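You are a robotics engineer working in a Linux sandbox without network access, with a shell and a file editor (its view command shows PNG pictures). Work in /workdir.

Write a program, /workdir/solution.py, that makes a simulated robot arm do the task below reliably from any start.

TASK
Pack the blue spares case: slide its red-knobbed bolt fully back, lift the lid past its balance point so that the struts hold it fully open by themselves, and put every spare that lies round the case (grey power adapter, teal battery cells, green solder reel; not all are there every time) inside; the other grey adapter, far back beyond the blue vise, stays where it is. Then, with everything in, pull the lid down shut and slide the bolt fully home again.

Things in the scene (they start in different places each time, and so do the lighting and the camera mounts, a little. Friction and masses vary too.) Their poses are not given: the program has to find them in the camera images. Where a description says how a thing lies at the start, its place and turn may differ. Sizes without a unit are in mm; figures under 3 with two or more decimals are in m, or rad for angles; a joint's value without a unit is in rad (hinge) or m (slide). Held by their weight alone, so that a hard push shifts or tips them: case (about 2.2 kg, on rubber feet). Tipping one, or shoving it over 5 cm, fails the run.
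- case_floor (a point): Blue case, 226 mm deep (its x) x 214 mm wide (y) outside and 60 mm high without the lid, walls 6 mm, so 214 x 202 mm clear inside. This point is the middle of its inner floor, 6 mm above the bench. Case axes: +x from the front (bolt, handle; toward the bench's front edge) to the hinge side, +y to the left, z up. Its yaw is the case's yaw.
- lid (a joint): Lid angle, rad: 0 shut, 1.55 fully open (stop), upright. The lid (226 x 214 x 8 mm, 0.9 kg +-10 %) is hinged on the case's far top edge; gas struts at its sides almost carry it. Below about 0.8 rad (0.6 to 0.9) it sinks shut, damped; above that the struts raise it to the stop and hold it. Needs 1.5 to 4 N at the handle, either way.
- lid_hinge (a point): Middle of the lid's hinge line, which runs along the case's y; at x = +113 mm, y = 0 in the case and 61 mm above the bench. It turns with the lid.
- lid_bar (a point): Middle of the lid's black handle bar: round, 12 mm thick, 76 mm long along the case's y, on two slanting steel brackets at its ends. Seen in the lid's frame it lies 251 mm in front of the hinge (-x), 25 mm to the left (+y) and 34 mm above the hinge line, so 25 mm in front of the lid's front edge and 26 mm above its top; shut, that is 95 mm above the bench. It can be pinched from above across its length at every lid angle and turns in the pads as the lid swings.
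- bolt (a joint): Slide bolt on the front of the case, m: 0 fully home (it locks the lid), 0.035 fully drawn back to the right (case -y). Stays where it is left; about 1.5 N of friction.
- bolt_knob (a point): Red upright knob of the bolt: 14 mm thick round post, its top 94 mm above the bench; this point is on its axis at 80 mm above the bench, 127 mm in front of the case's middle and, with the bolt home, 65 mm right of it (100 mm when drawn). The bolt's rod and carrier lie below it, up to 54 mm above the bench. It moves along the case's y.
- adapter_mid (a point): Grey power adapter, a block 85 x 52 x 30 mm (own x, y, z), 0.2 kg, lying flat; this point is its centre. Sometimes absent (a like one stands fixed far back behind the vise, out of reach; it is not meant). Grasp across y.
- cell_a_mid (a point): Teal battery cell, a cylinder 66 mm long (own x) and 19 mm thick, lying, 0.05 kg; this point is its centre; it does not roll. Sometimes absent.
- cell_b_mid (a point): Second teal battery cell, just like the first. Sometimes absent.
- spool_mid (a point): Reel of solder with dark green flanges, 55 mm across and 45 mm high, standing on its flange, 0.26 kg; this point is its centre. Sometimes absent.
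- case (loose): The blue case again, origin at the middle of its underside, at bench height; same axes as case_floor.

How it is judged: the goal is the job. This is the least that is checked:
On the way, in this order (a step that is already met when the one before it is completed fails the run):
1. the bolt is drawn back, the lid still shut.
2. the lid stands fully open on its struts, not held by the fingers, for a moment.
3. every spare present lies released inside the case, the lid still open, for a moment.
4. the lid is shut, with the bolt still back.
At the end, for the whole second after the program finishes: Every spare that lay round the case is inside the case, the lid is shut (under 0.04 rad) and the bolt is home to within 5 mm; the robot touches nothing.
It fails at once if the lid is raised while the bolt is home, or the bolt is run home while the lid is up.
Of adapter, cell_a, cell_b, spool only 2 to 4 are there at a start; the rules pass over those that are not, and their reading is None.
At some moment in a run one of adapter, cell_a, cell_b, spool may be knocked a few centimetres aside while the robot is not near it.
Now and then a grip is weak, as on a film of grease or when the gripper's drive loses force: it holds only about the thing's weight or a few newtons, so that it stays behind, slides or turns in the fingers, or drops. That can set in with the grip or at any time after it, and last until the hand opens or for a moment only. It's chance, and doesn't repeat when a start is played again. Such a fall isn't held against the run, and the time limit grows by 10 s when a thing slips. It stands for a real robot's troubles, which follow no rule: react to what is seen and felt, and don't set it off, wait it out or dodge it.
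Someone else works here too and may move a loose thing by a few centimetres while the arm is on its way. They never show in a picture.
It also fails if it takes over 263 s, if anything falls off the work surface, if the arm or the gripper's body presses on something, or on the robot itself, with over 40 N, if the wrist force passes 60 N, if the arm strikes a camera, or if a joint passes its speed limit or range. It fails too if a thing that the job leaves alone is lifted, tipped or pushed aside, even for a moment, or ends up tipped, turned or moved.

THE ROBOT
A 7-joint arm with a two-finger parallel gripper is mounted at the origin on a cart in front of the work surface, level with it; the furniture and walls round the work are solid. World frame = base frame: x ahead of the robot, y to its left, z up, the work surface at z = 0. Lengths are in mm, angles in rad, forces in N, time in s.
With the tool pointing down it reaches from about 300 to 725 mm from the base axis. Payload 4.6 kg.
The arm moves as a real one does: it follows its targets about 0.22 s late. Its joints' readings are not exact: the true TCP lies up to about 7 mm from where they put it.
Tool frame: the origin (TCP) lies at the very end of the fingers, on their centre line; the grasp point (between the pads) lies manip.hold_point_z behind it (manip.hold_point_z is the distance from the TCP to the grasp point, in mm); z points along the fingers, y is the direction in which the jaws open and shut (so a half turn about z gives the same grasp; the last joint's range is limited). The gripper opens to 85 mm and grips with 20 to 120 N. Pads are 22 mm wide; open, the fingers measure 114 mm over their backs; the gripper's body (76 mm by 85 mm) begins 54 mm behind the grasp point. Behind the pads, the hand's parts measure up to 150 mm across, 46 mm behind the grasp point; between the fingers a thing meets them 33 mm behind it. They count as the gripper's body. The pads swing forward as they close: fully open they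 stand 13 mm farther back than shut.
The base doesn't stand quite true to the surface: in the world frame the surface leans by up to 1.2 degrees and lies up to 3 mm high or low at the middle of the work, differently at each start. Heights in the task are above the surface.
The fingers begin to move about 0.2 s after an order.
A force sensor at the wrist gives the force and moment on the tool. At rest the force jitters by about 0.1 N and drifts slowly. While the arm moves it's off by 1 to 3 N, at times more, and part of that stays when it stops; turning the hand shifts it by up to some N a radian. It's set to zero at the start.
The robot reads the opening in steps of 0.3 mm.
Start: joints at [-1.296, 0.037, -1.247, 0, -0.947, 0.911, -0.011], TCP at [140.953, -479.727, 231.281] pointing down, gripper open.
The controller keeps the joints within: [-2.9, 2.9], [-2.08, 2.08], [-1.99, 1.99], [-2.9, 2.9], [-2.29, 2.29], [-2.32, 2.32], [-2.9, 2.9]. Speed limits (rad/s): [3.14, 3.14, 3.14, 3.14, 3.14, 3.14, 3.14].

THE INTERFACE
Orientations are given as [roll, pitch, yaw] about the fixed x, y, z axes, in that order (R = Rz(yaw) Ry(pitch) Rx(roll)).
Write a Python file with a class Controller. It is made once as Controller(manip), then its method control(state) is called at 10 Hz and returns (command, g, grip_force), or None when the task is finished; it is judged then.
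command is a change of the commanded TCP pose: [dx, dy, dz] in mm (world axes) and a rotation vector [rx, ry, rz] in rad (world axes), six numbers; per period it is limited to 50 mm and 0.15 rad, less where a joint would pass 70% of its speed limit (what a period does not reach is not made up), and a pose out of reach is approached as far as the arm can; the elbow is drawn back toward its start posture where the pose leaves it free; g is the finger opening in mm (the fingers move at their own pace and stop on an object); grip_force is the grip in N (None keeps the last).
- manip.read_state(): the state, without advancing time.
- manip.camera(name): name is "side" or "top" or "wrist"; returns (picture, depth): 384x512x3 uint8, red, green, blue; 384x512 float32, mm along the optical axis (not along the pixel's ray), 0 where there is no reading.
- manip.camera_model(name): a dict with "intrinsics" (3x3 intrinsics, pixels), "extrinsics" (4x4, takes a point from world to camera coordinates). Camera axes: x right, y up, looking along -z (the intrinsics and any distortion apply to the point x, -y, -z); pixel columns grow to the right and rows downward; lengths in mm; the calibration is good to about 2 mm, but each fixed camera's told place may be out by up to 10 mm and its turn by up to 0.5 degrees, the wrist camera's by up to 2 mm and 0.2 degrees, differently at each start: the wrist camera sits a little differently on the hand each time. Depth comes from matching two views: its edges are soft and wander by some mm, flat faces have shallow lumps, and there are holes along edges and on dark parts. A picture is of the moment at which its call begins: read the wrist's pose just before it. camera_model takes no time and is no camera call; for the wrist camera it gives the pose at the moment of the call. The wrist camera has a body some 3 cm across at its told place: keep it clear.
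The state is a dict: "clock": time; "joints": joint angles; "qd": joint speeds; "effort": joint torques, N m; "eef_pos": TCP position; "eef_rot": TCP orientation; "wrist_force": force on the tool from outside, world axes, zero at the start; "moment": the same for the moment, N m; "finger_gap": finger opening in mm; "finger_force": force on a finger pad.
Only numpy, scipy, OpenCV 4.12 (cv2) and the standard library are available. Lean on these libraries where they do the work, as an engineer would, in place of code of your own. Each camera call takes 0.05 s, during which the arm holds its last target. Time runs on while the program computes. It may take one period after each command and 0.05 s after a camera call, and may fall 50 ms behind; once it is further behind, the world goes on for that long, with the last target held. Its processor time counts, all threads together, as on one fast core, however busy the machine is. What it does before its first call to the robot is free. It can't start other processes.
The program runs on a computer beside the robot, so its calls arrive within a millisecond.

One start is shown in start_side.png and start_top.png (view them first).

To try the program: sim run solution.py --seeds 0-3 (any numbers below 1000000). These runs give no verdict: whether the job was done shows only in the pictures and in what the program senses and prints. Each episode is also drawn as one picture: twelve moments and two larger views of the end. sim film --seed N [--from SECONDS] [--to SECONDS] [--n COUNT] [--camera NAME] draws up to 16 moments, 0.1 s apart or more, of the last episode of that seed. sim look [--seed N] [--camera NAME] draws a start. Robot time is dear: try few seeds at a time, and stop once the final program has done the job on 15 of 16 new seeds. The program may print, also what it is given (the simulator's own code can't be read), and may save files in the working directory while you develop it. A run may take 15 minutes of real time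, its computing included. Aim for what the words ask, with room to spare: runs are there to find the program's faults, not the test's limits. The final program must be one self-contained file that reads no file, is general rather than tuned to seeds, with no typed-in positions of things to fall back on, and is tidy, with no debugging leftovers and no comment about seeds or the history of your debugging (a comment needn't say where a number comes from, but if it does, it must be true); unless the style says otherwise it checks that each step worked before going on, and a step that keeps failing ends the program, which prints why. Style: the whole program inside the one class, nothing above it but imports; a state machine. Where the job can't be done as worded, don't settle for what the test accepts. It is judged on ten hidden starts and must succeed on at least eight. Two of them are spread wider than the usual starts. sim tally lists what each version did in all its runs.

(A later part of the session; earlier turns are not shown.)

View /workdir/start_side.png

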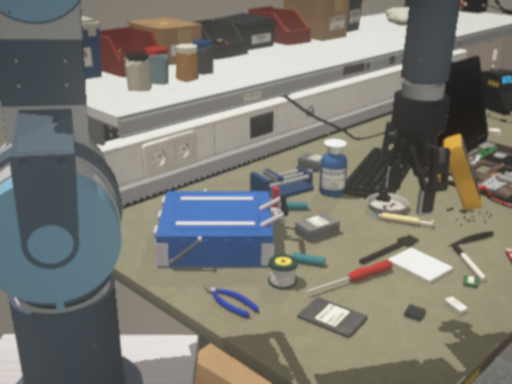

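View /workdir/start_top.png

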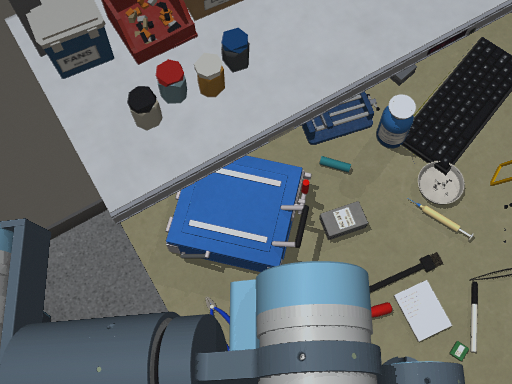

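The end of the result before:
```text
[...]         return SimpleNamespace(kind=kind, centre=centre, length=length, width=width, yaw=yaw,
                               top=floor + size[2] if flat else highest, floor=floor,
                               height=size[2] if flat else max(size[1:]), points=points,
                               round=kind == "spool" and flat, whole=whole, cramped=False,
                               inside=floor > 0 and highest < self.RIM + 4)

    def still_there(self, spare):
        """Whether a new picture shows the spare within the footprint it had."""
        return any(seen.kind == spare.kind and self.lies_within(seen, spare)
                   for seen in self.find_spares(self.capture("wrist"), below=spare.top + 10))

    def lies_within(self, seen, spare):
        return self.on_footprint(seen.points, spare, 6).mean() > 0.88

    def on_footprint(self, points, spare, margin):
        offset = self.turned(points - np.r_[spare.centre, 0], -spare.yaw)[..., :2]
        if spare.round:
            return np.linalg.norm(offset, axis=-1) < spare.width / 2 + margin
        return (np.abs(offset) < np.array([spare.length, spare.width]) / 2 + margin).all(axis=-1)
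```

```bash
cd /workdir && md5sum solution.py && sim run solution.py --seeds 200-207 | cut -c1-240
```

```text
3cdb65f2cb9437e82a9dd1a2a4affcef  solution.py
seed 200: ran (134.95 s)
  peaks (forces smoothed over 0.04 s; joint_speed as a share of its limit): {'wrist_N': 15.83, 'joint_speed': 0.44}
  printed:
    Packed cell, cell, adapter; lid shut, bolt home.
seed 201: ran (167.66 s, 0.61 s of it while the program computed)
  peaks (forces smoothed over 0.04 s; joint_speed as a share of its limit): {'wrist_N': 27.62, 'joint_speed': 0.41}; upsets: ['cell_b knocked at 11.6 s']
  printed:
    102.7 s, pick: the cell slipped out of the fingers
    Packed spool, cell, cell, adapter; lid shut, bolt home.
seed 202: ran (184.58 s, 0.58 s of it while the program computed)
  peaks (forces smoothed over 0.04 s; joint_speed as a share of its limit): {'wrist_N': 17.25, 'joint_speed': 0.38}; upsets: ['adapter knocked at 31.5 s']
  printed:
    66.8 s, pick: the spool slipped out of the fingers
    99.2 s, pick: the cell slipped out of the fingers
    Packed spool, cell, cell, adapter; lid shut, bolt home.
seed 203: ran (135.97 s, 0.07 s of it while the program computed)
  peaks (forces smoothed over 0.04 s; joint_speed as a share of its limit): {'wrist_N': 15.17, 'joint_speed': 0.35}; upsets: ['case was moved 23 mm at 3.7 s', 'cell_b knocked at 16.7 s']
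  printed:
    4.2 s, draw_bolt: the knob is not where it was seen
    Packed cell, cell, adapter; lid shut, bolt home.
seed 204: ran (171.22 s, 0.17 s of it while the program computed)
  peaks (forces smoothed over 0.04 s; joint_speed as a share of its limit): {'wrist_N': 24.2, 'joint_speed': 0.37}; upsets: ['adapter knocked at 22.3 s']
  printed:
    68.0 s, pick: the spool slipped out of the fingers
    Packed spool, cell, cell, adapter; lid shut, bolt home.
seed 205: ran (138.0 s)
  peaks (forces smoothed over 0.04 s; joint_speed as a share of its limit): {'wrist_N': 14.22, 'joint_speed': 0.35}; upsets: ['case was moved 21 mm at 3.2 s', 'cell_a knocked at 12.6 s']
  printed:
    4.0 s, draw_bolt: the knob is not where it was seen
    Packed spool, cell, cell; lid shut, bolt home.
seed 206: ran (116.1 s)
  peaks (forces smoothed over 0.04 s; joint_speed as a share of its limit): {'wrist_N': 17.94, 'joint_speed': 0.38}; upsets: ['case was moved 22 mm at 3.7 s', 'spool knocked at 59.1 s']
  printed:
    4.2 s, draw_bolt: the knob is not where it was seen
    Packed spool, cell; lid shut, bolt home.
seed 207: ran (137.31 s, 0.06 s of it while the program computed)
  peaks (forces smoothed over 0.04 s; joint_speed as a share of its limit): {'wrist_N': 20.01, 'joint_speed': 0.37}; upsets: ['case was moved 16 mm at 1.8 s', 'cell_a knocked at 47.1 s']
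  printed:
    Packed spool, cell, adapter; lid shut, bolt home.
seed 200 drawn, picture: /workdir/pics/film_46_200.png
seed 201 drawn, picture: /workdir/pics/film_46_201.png
seed 202 drawn, picture: /workdir/pics/film_46_202.png
seed 203 drawn, picture: /workdir/pics/film_46_203.png
seed 204 drawn, picture: /workdir/pics/film_46_204.png
seed 205 drawn, picture: /workdir/pics/film_46_205.png
seed 206 drawn, picture: /workdir/pics/film_46_206.png
seed 207 drawn, picture: /workdir/pics/film_46_207.png
8 run
```

View /workdir/pics/film_46_206.png

```bash
cd /workdir && python3 -c "
import cv2
print(cv2.imread('pics/film_46_206.png').shape)"
```

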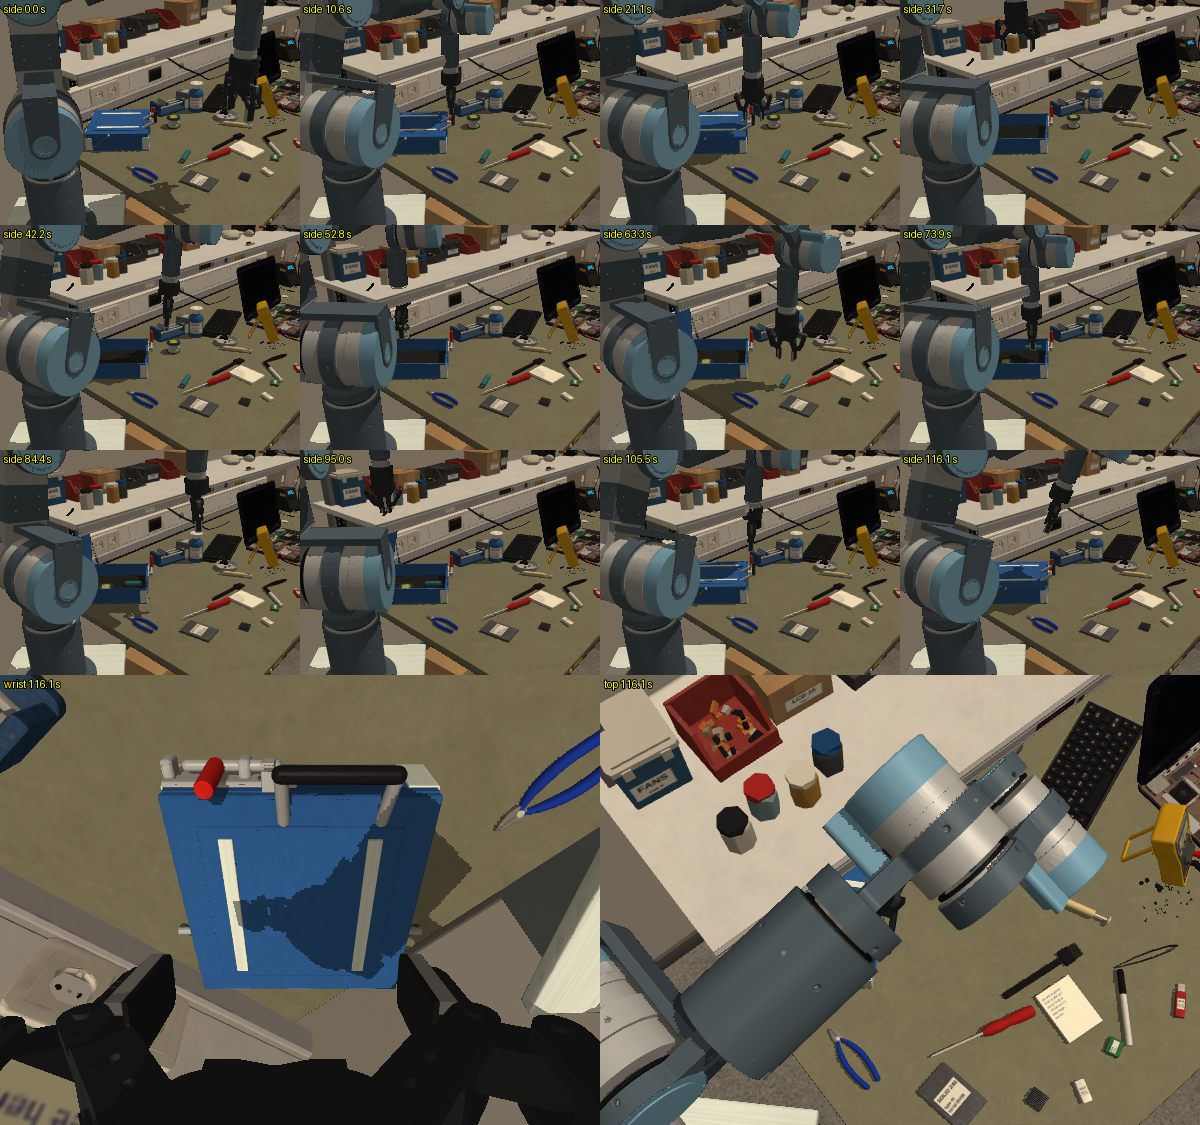

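```text
(1125, 1200, 3)
```

```bash
cd /workdir && cat > dev/mont.py <<'E'
import sys,glob,cv2,numpy as np
rows=[]
for s in sys.argv[2:]:
    f=sorted(glob.glob(f'pics/film_*_{s}.png'),key=lambda p:int(p.split('_')[1]))[-1]
    im=cv2.imread(f)
    a=cv2.resize(im[60:215,60:300],(620,400),interpolation=cv2.INTER_CUBIC)
    b=cv2.resize(im[450+60:450+215,960:1200],(620,400),interpolation=cv2.INTER_CUBIC)
    c=cv2.resize(im[675:,:600],(533,400))
    r=np.hstack([a,b,c]); cv2.putText(r,s,(5,25),0,0.9,(0,255,255),2); rows.append(r)
cv2.imwrite(sys.argv[1],np.vstack(rows))
E
python3 dev/mont.py dev/m1.png 200 201 202 203; python3 dev/mont.py dev/m2.png 204 205 207
```

View /workdir/dev/m1.png

View /workdir/dev/m2.png

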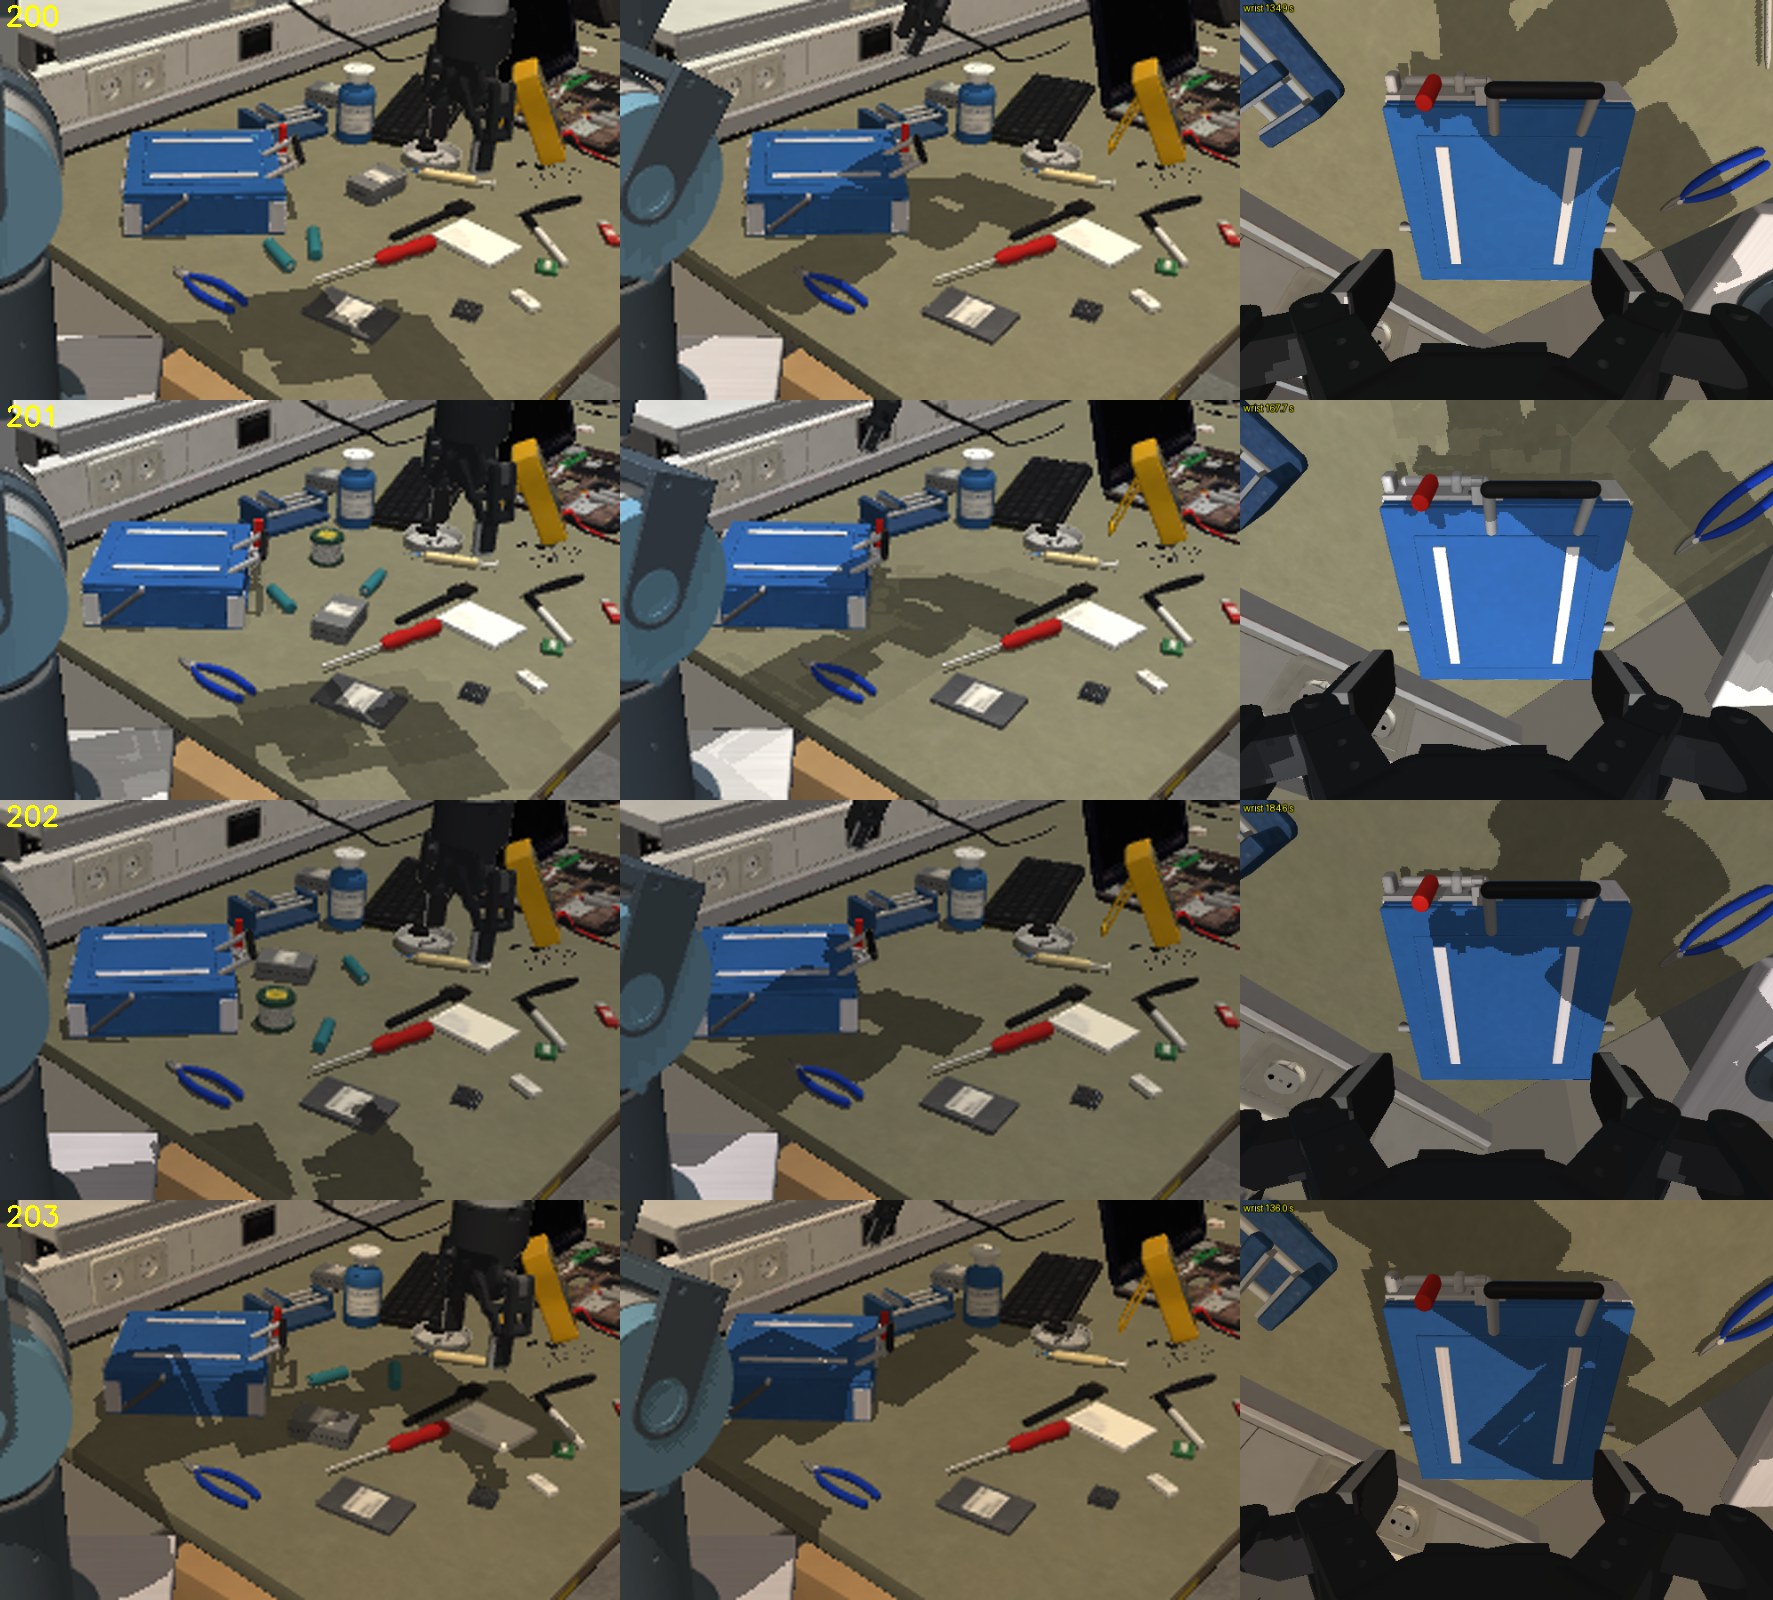

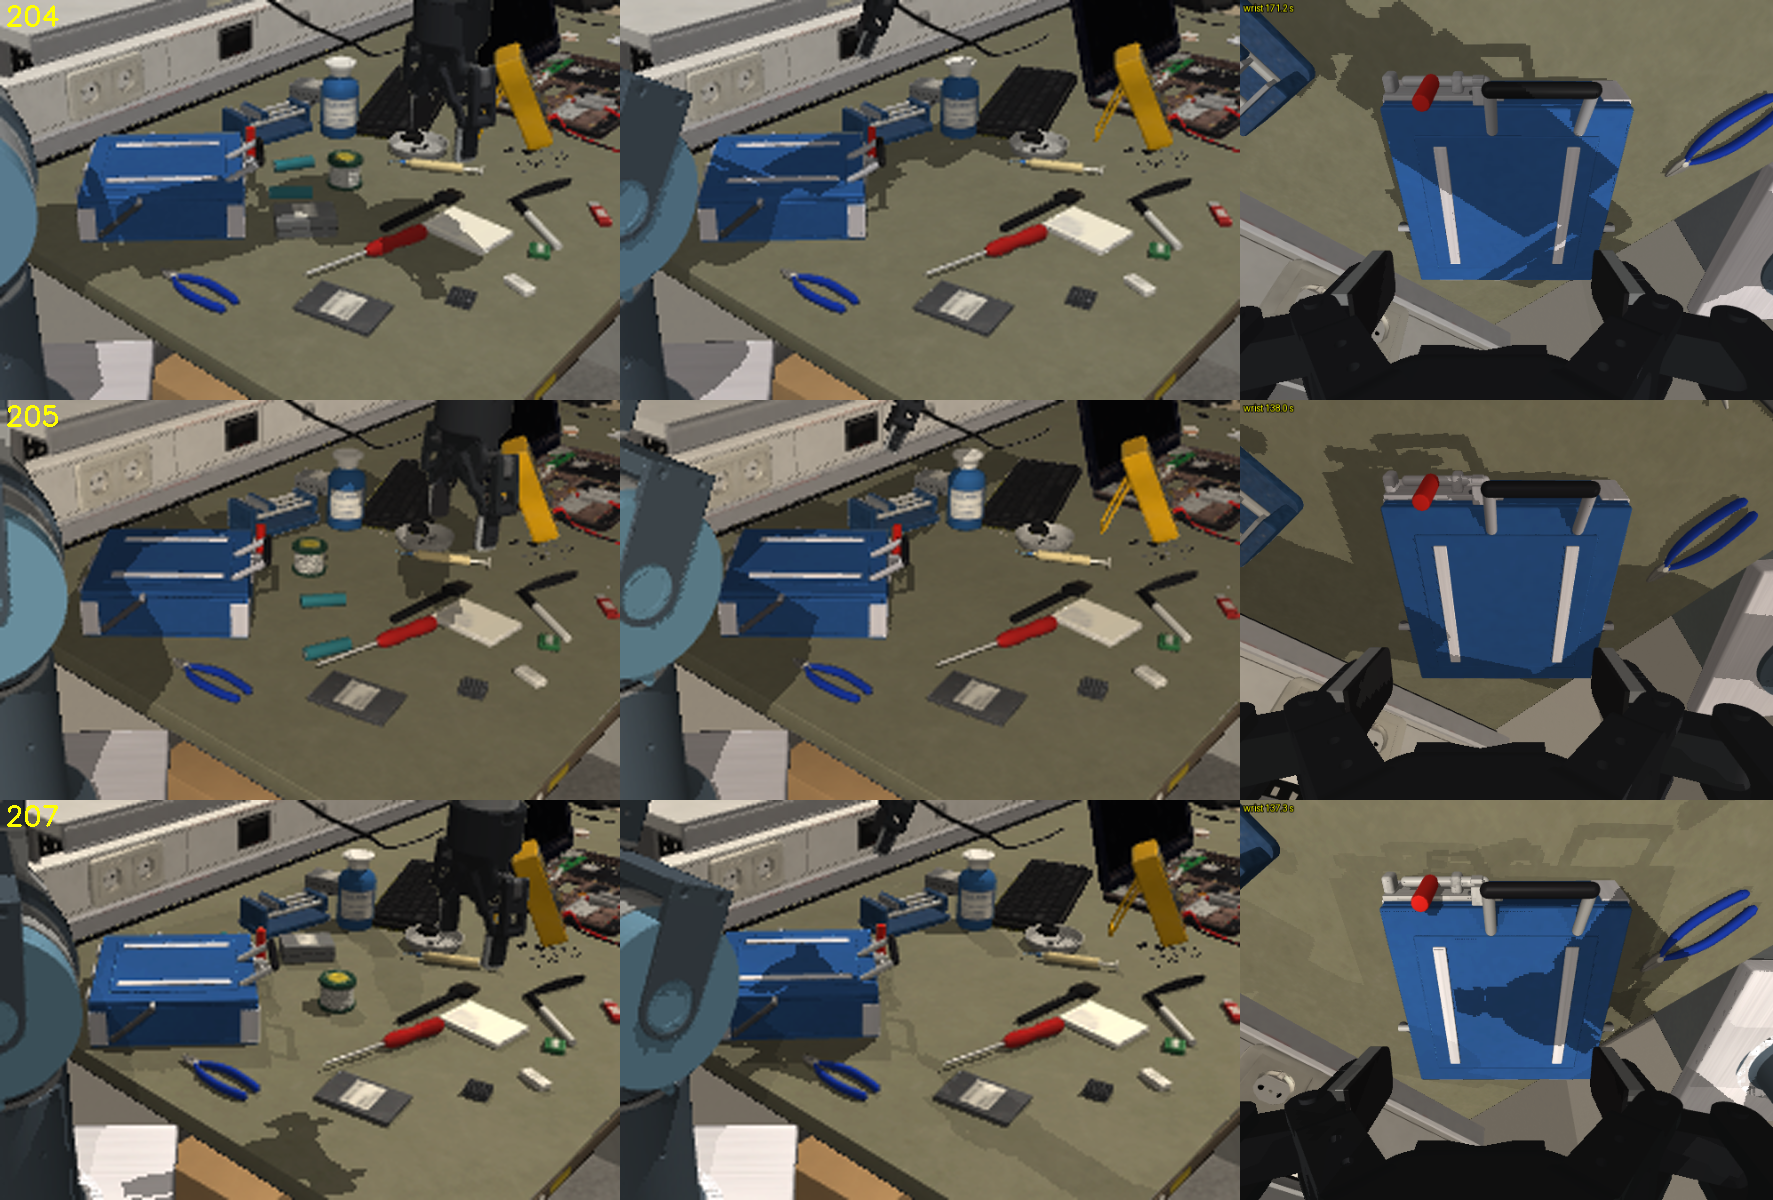

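```bash
cd /workdir && sim run solution.py --seeds 208-215 | cut -c1-240; sim look --seed 207 --camera top
```

```text
seed 208: ran (133.0 s)
  peaks (forces smoothed over 0.04 s; joint_speed as a share of its limit): {'wrist_N': 29.18, 'joint_speed': 0.32}; upsets: ['cell_a knocked at 29.3 s']
  printed:
    68.9 s, pick: the cell slipped out of the fingers
    Packed cell, cell; lid shut, bolt home.
seed 209: ran (163.09 s, 0.64 s of it while the program computed)
  peaks (forces smoothed over 0.04 s; joint_speed as a share of its limit): {'wrist_N': 17.56, 'joint_speed': 0.3}
  printed:
    62.1 s, pick: the spool slipped out of the fingers
    Packed spool, cell, cell, adapter; lid shut, bolt home.
seed 210: ran (160.63 s, 2.58 s of it while the program computed)
  peaks (forces smoothed over 0.04 s; joint_speed as a share of its limit): {'wrist_N': 15.09, 'joint_speed': 0.45}; upsets: ['case was moved 23 mm at 3.4 s', 'cell_a knocked at 39.6 s']
  printed:
    4.2 s, draw_bolt: the knob is not where it was seen
    98.7 s, pick: no room for the fingers at the cell; pushed it aside
    118.4 s, pick: no room for the fingers at the cell; pushed it aside
    139.9 s, pick: no room for the fingers at the cell; pushed it aside
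    149.5 s, pick: no room to grasp or push the cell
    158.9 s, pick: no room to grasp or push the cell
    Giving up: pick keeps failing (no room to grasp or push the cell).
seed 211: ran (150.97 s, 0.22 s of it while the program computed)
  peaks (forces smoothed over 0.04 s; joint_speed as a share of its limit): {'wrist_N': 29.14, 'joint_speed': 0.37}; upsets: ['case was moved 22 mm at 3.2 s', 'cell_b knocked at 26.3 s']
  printed:
    4.0 s, draw_bolt: the knob is not where it was seen
    Packed cell, cell, adapter; lid shut, bolt home.
seed 212: ran (124.95 s)
  peaks (forces smoothed over 0.04 s; joint_speed as a share of its limit): {'wrist_N': 16.74, 'joint_speed': 0.38}
  printed:
    44.7 s, pick: the spool slipped out of the fingers
    Packed spool, cell; lid shut, bolt home.
seed 213: ran (145.47 s, 0.07 s of it while the program computed)
  peaks (forces smoothed over 0.04 s; joint_speed as a share of its limit): {'wrist_N': 19.61, 'joint_speed': 0.39}
  printed:
    64.3 s, pick: the spool slipped out of the fingers
    Packed spool, cell, adapter; lid shut, bolt home.
seed 214: ran (137.95 s, 0.15 s of it while the program computed)
  peaks (forces smoothed over 0.04 s; joint_speed as a share of its limit): {'wrist_N': 17.44, 'joint_speed': 0.4}; upsets: ['case was moved 24 mm at 3.1 s', 'spool knocked at 24.3 s']
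  printed:
    4.2 s, draw_bolt: the knob is not where it was seen
    Packed spool, cell, adapter; lid shut, bolt home.
seed 215: ran (137.85 s, 0.2 s of it while the program computed)
  peaks (forces smoothed over 0.04 s; joint_speed as a share of its limit): {'wrist_N': 15.25, 'joint_speed': 0.38}; upsets: ['case was moved 25 mm at 2.3 s', 'adapter knocked at 56.0 s']
  printed:
    Packed cell, cell, adapter; lid shut, bolt home.
seed 208 drawn, picture: /workdir/pics/film_54_208.png
seed 209 drawn, picture: /workdir/pics/film_54_209.png
seed 210 drawn, picture: /workdir/pics/film_54_210.png
seed 211 drawn, picture: /workdir/pics/film_54_211.png
seed 212 drawn, picture: /workdir/pics/film_54_212.png
seed 213 drawn, picture: /workdir/pics/film_54_213.png
seed 214 drawn, picture: /workdir/pics/film_54_214.png
seed 215 drawn, picture: /workdir/pics/film_54_215.png
8 run
picture: /workdir/pics/look_25.png
```

```bash
cd /workdir && python3 dev/mont.py dev/m1.png 208 209 210 211; python3 dev/mont.py dev/m2.png 212 213 214 215
```

View /workdir/pics/look_25.png

View /workdir/dev/m1.png

View /workdir/dev/m2.png

View /workdir/pics/film_54_210.png

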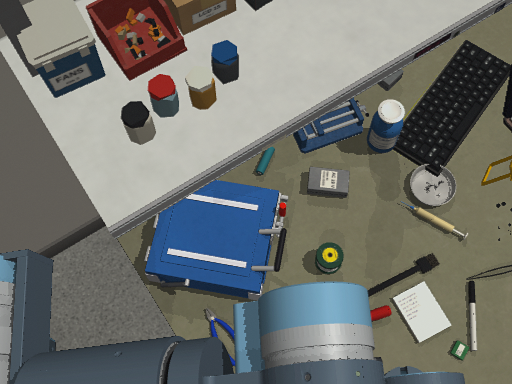

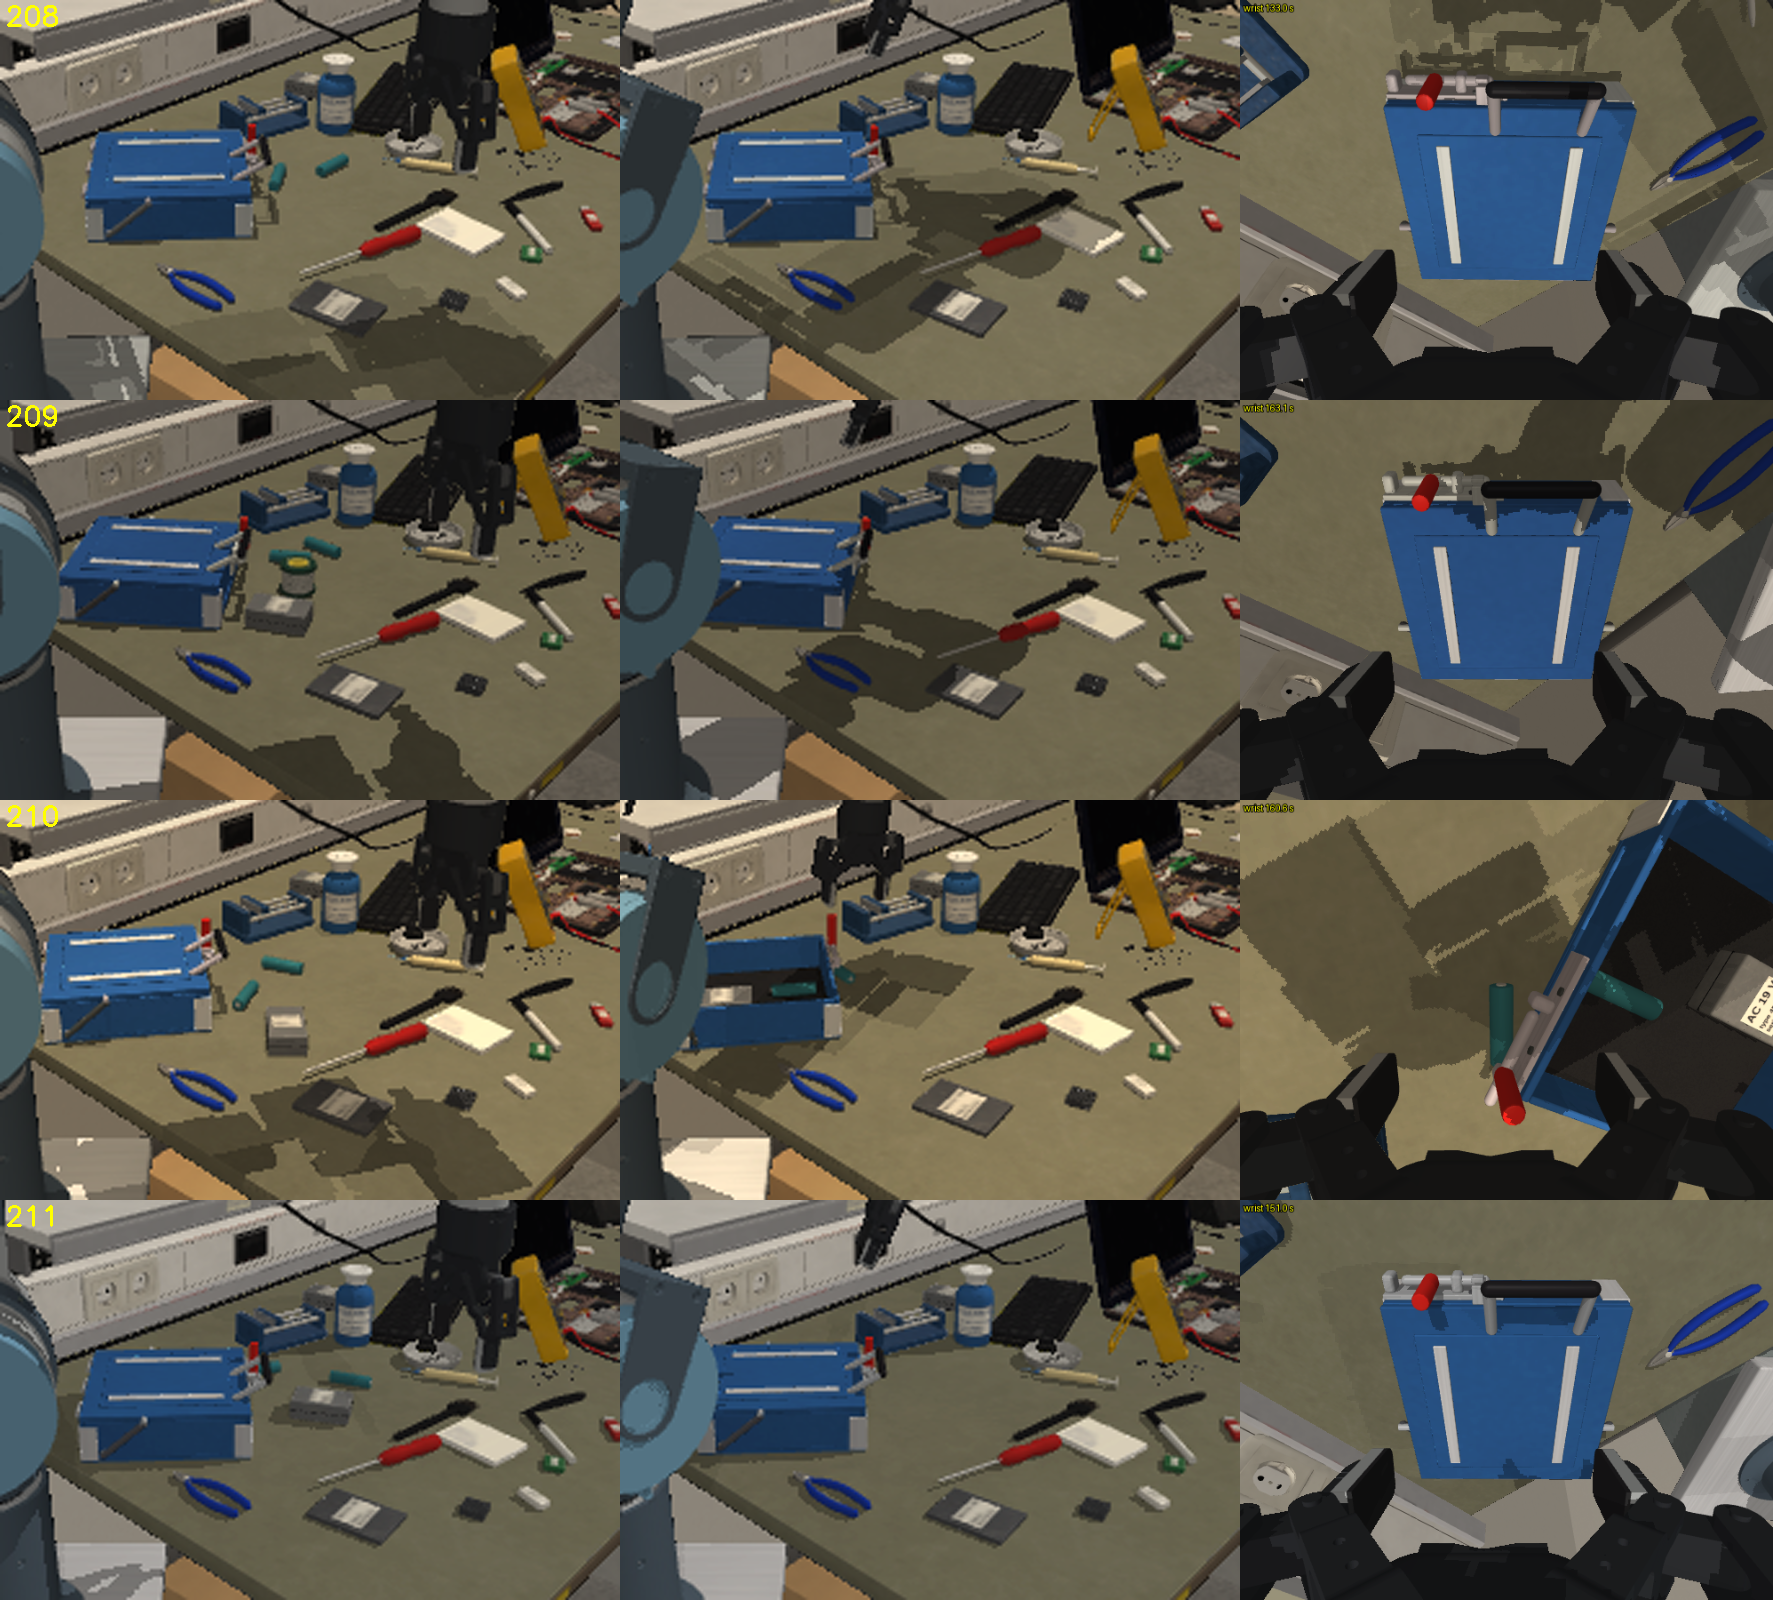

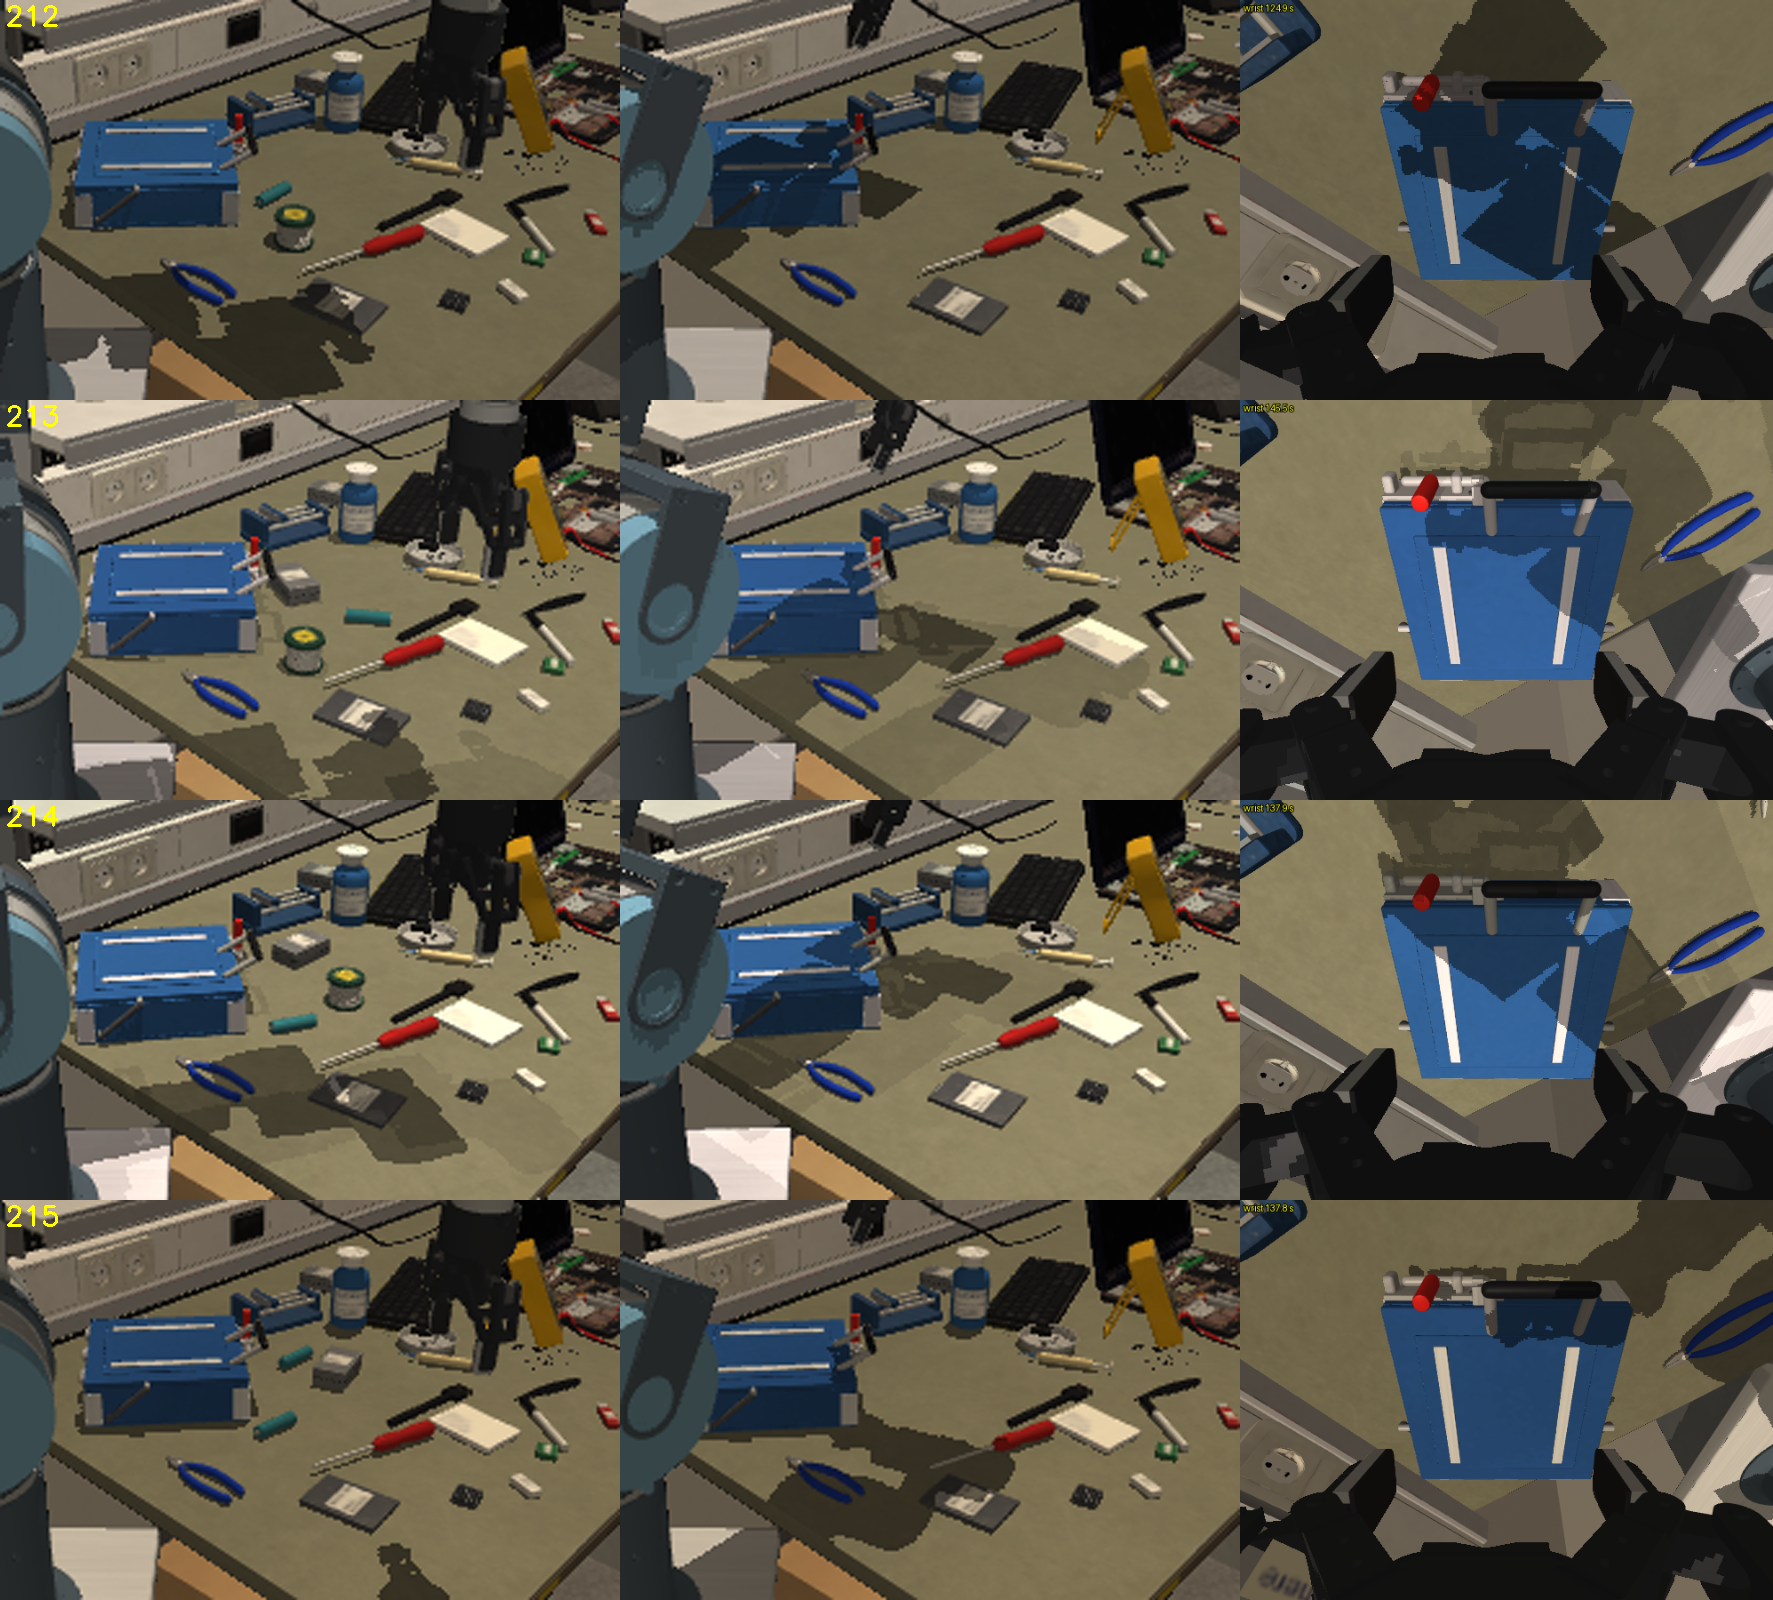

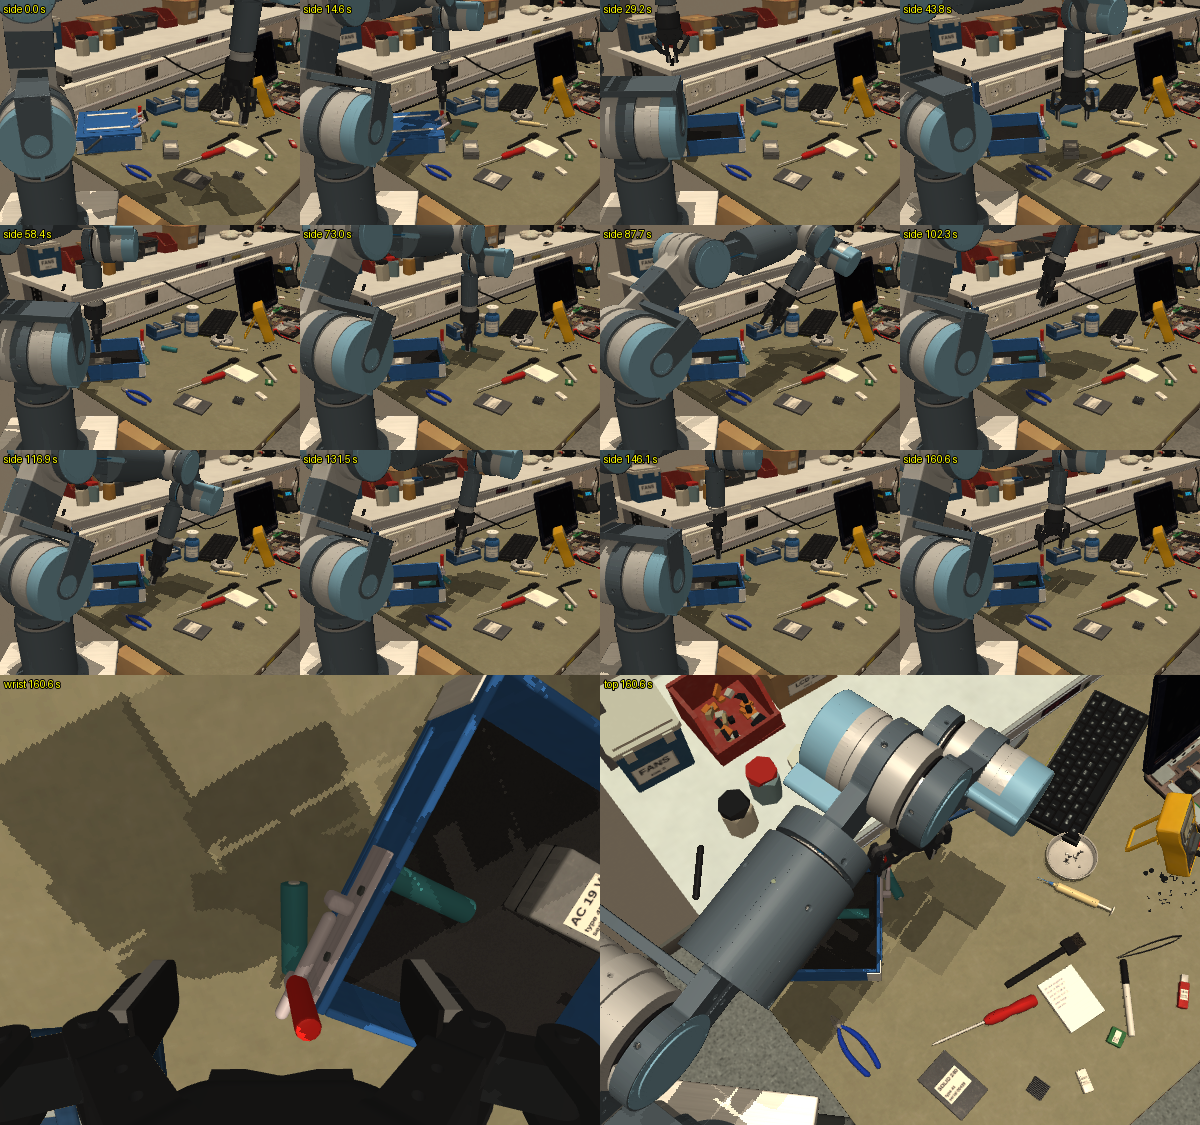

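```bash
cd /workdir && sim film --seed 210 --from 36 --to 150 --n 16 --camera wrist; md5sum solution.py; sim tally | cut -c1-260 | tail -40
```

```text
picture: /workdir/pics/part_0_210.png
3cdb65f2cb9437e82a9dd1a2a4affcef  solution.py
versions 1-6: 7 runs
version 7, dev/dbg.py: 4 runs, on seeds 2,8,11,13; peak wrist force 21 N, highest fall 0 mm
version 8, dev/dbg.py: 2 runs, on seeds 2,13; peak wrist force 21 N, highest fall 3 mm
version 9, dev/dbg.py: 4 runs, on seeds 3-6; peak wrist force 20 N, highest fall 10 mm
version 10, dev/dbg.py: 1 runs, on seeds 3; peak wrist force 20 N, highest fall 0 mm
version 11, dev/dbg.py: 7 runs, on seeds 9-10,14-18; peak wrist force 26 N, highest fall 1 mm
version 12, dev/dbg.py: 1 runs, on seeds 10; peak wrist force 31 N, highest fall 48 mm
version 13, dev/dbg.py: 1 runs, on seeds 14; peak wrist force 20 N, highest fall 88 mm
version 14, dev/dbg.py: 1 runs, on seeds 18; peak wrist force 17 N, highest fall 29 mm
version 15, dev/dbg.py: 1 runs, on seeds 14; peak wrist force 40 N, highest fall 11 mm
version 16, solution.py: 8 runs, on seeds 100-107; peak wrist force 30 N, highest fall 73 mm
version 17, dev/dbg.py: 1 runs, on seeds 103; peak wrist force 16 N, highest fall 1 mm
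version 18, solution.py as it stands: 16 runs, on seeds 200-215; peak wrist force 29 N, highest fall 1 mm
```

View /workdir/pics/part_0_210.png

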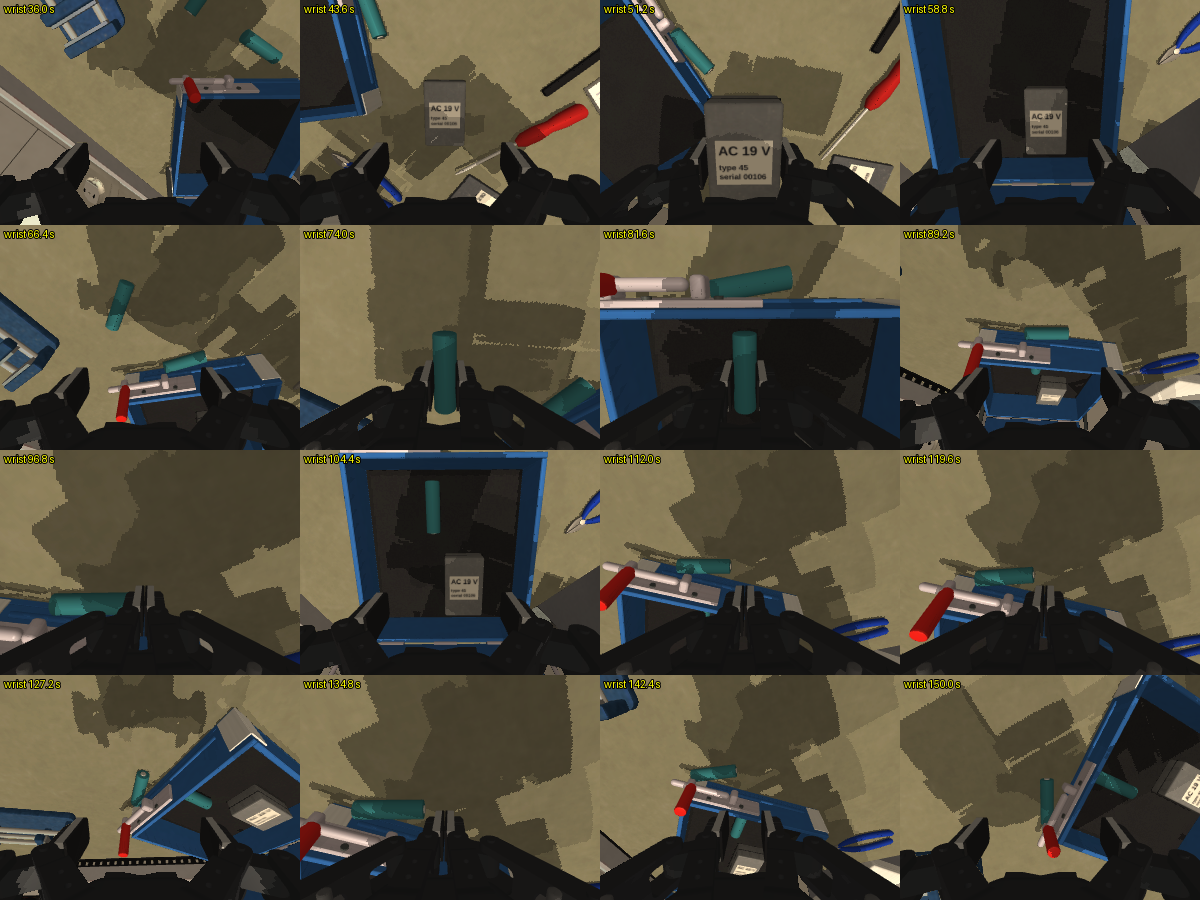

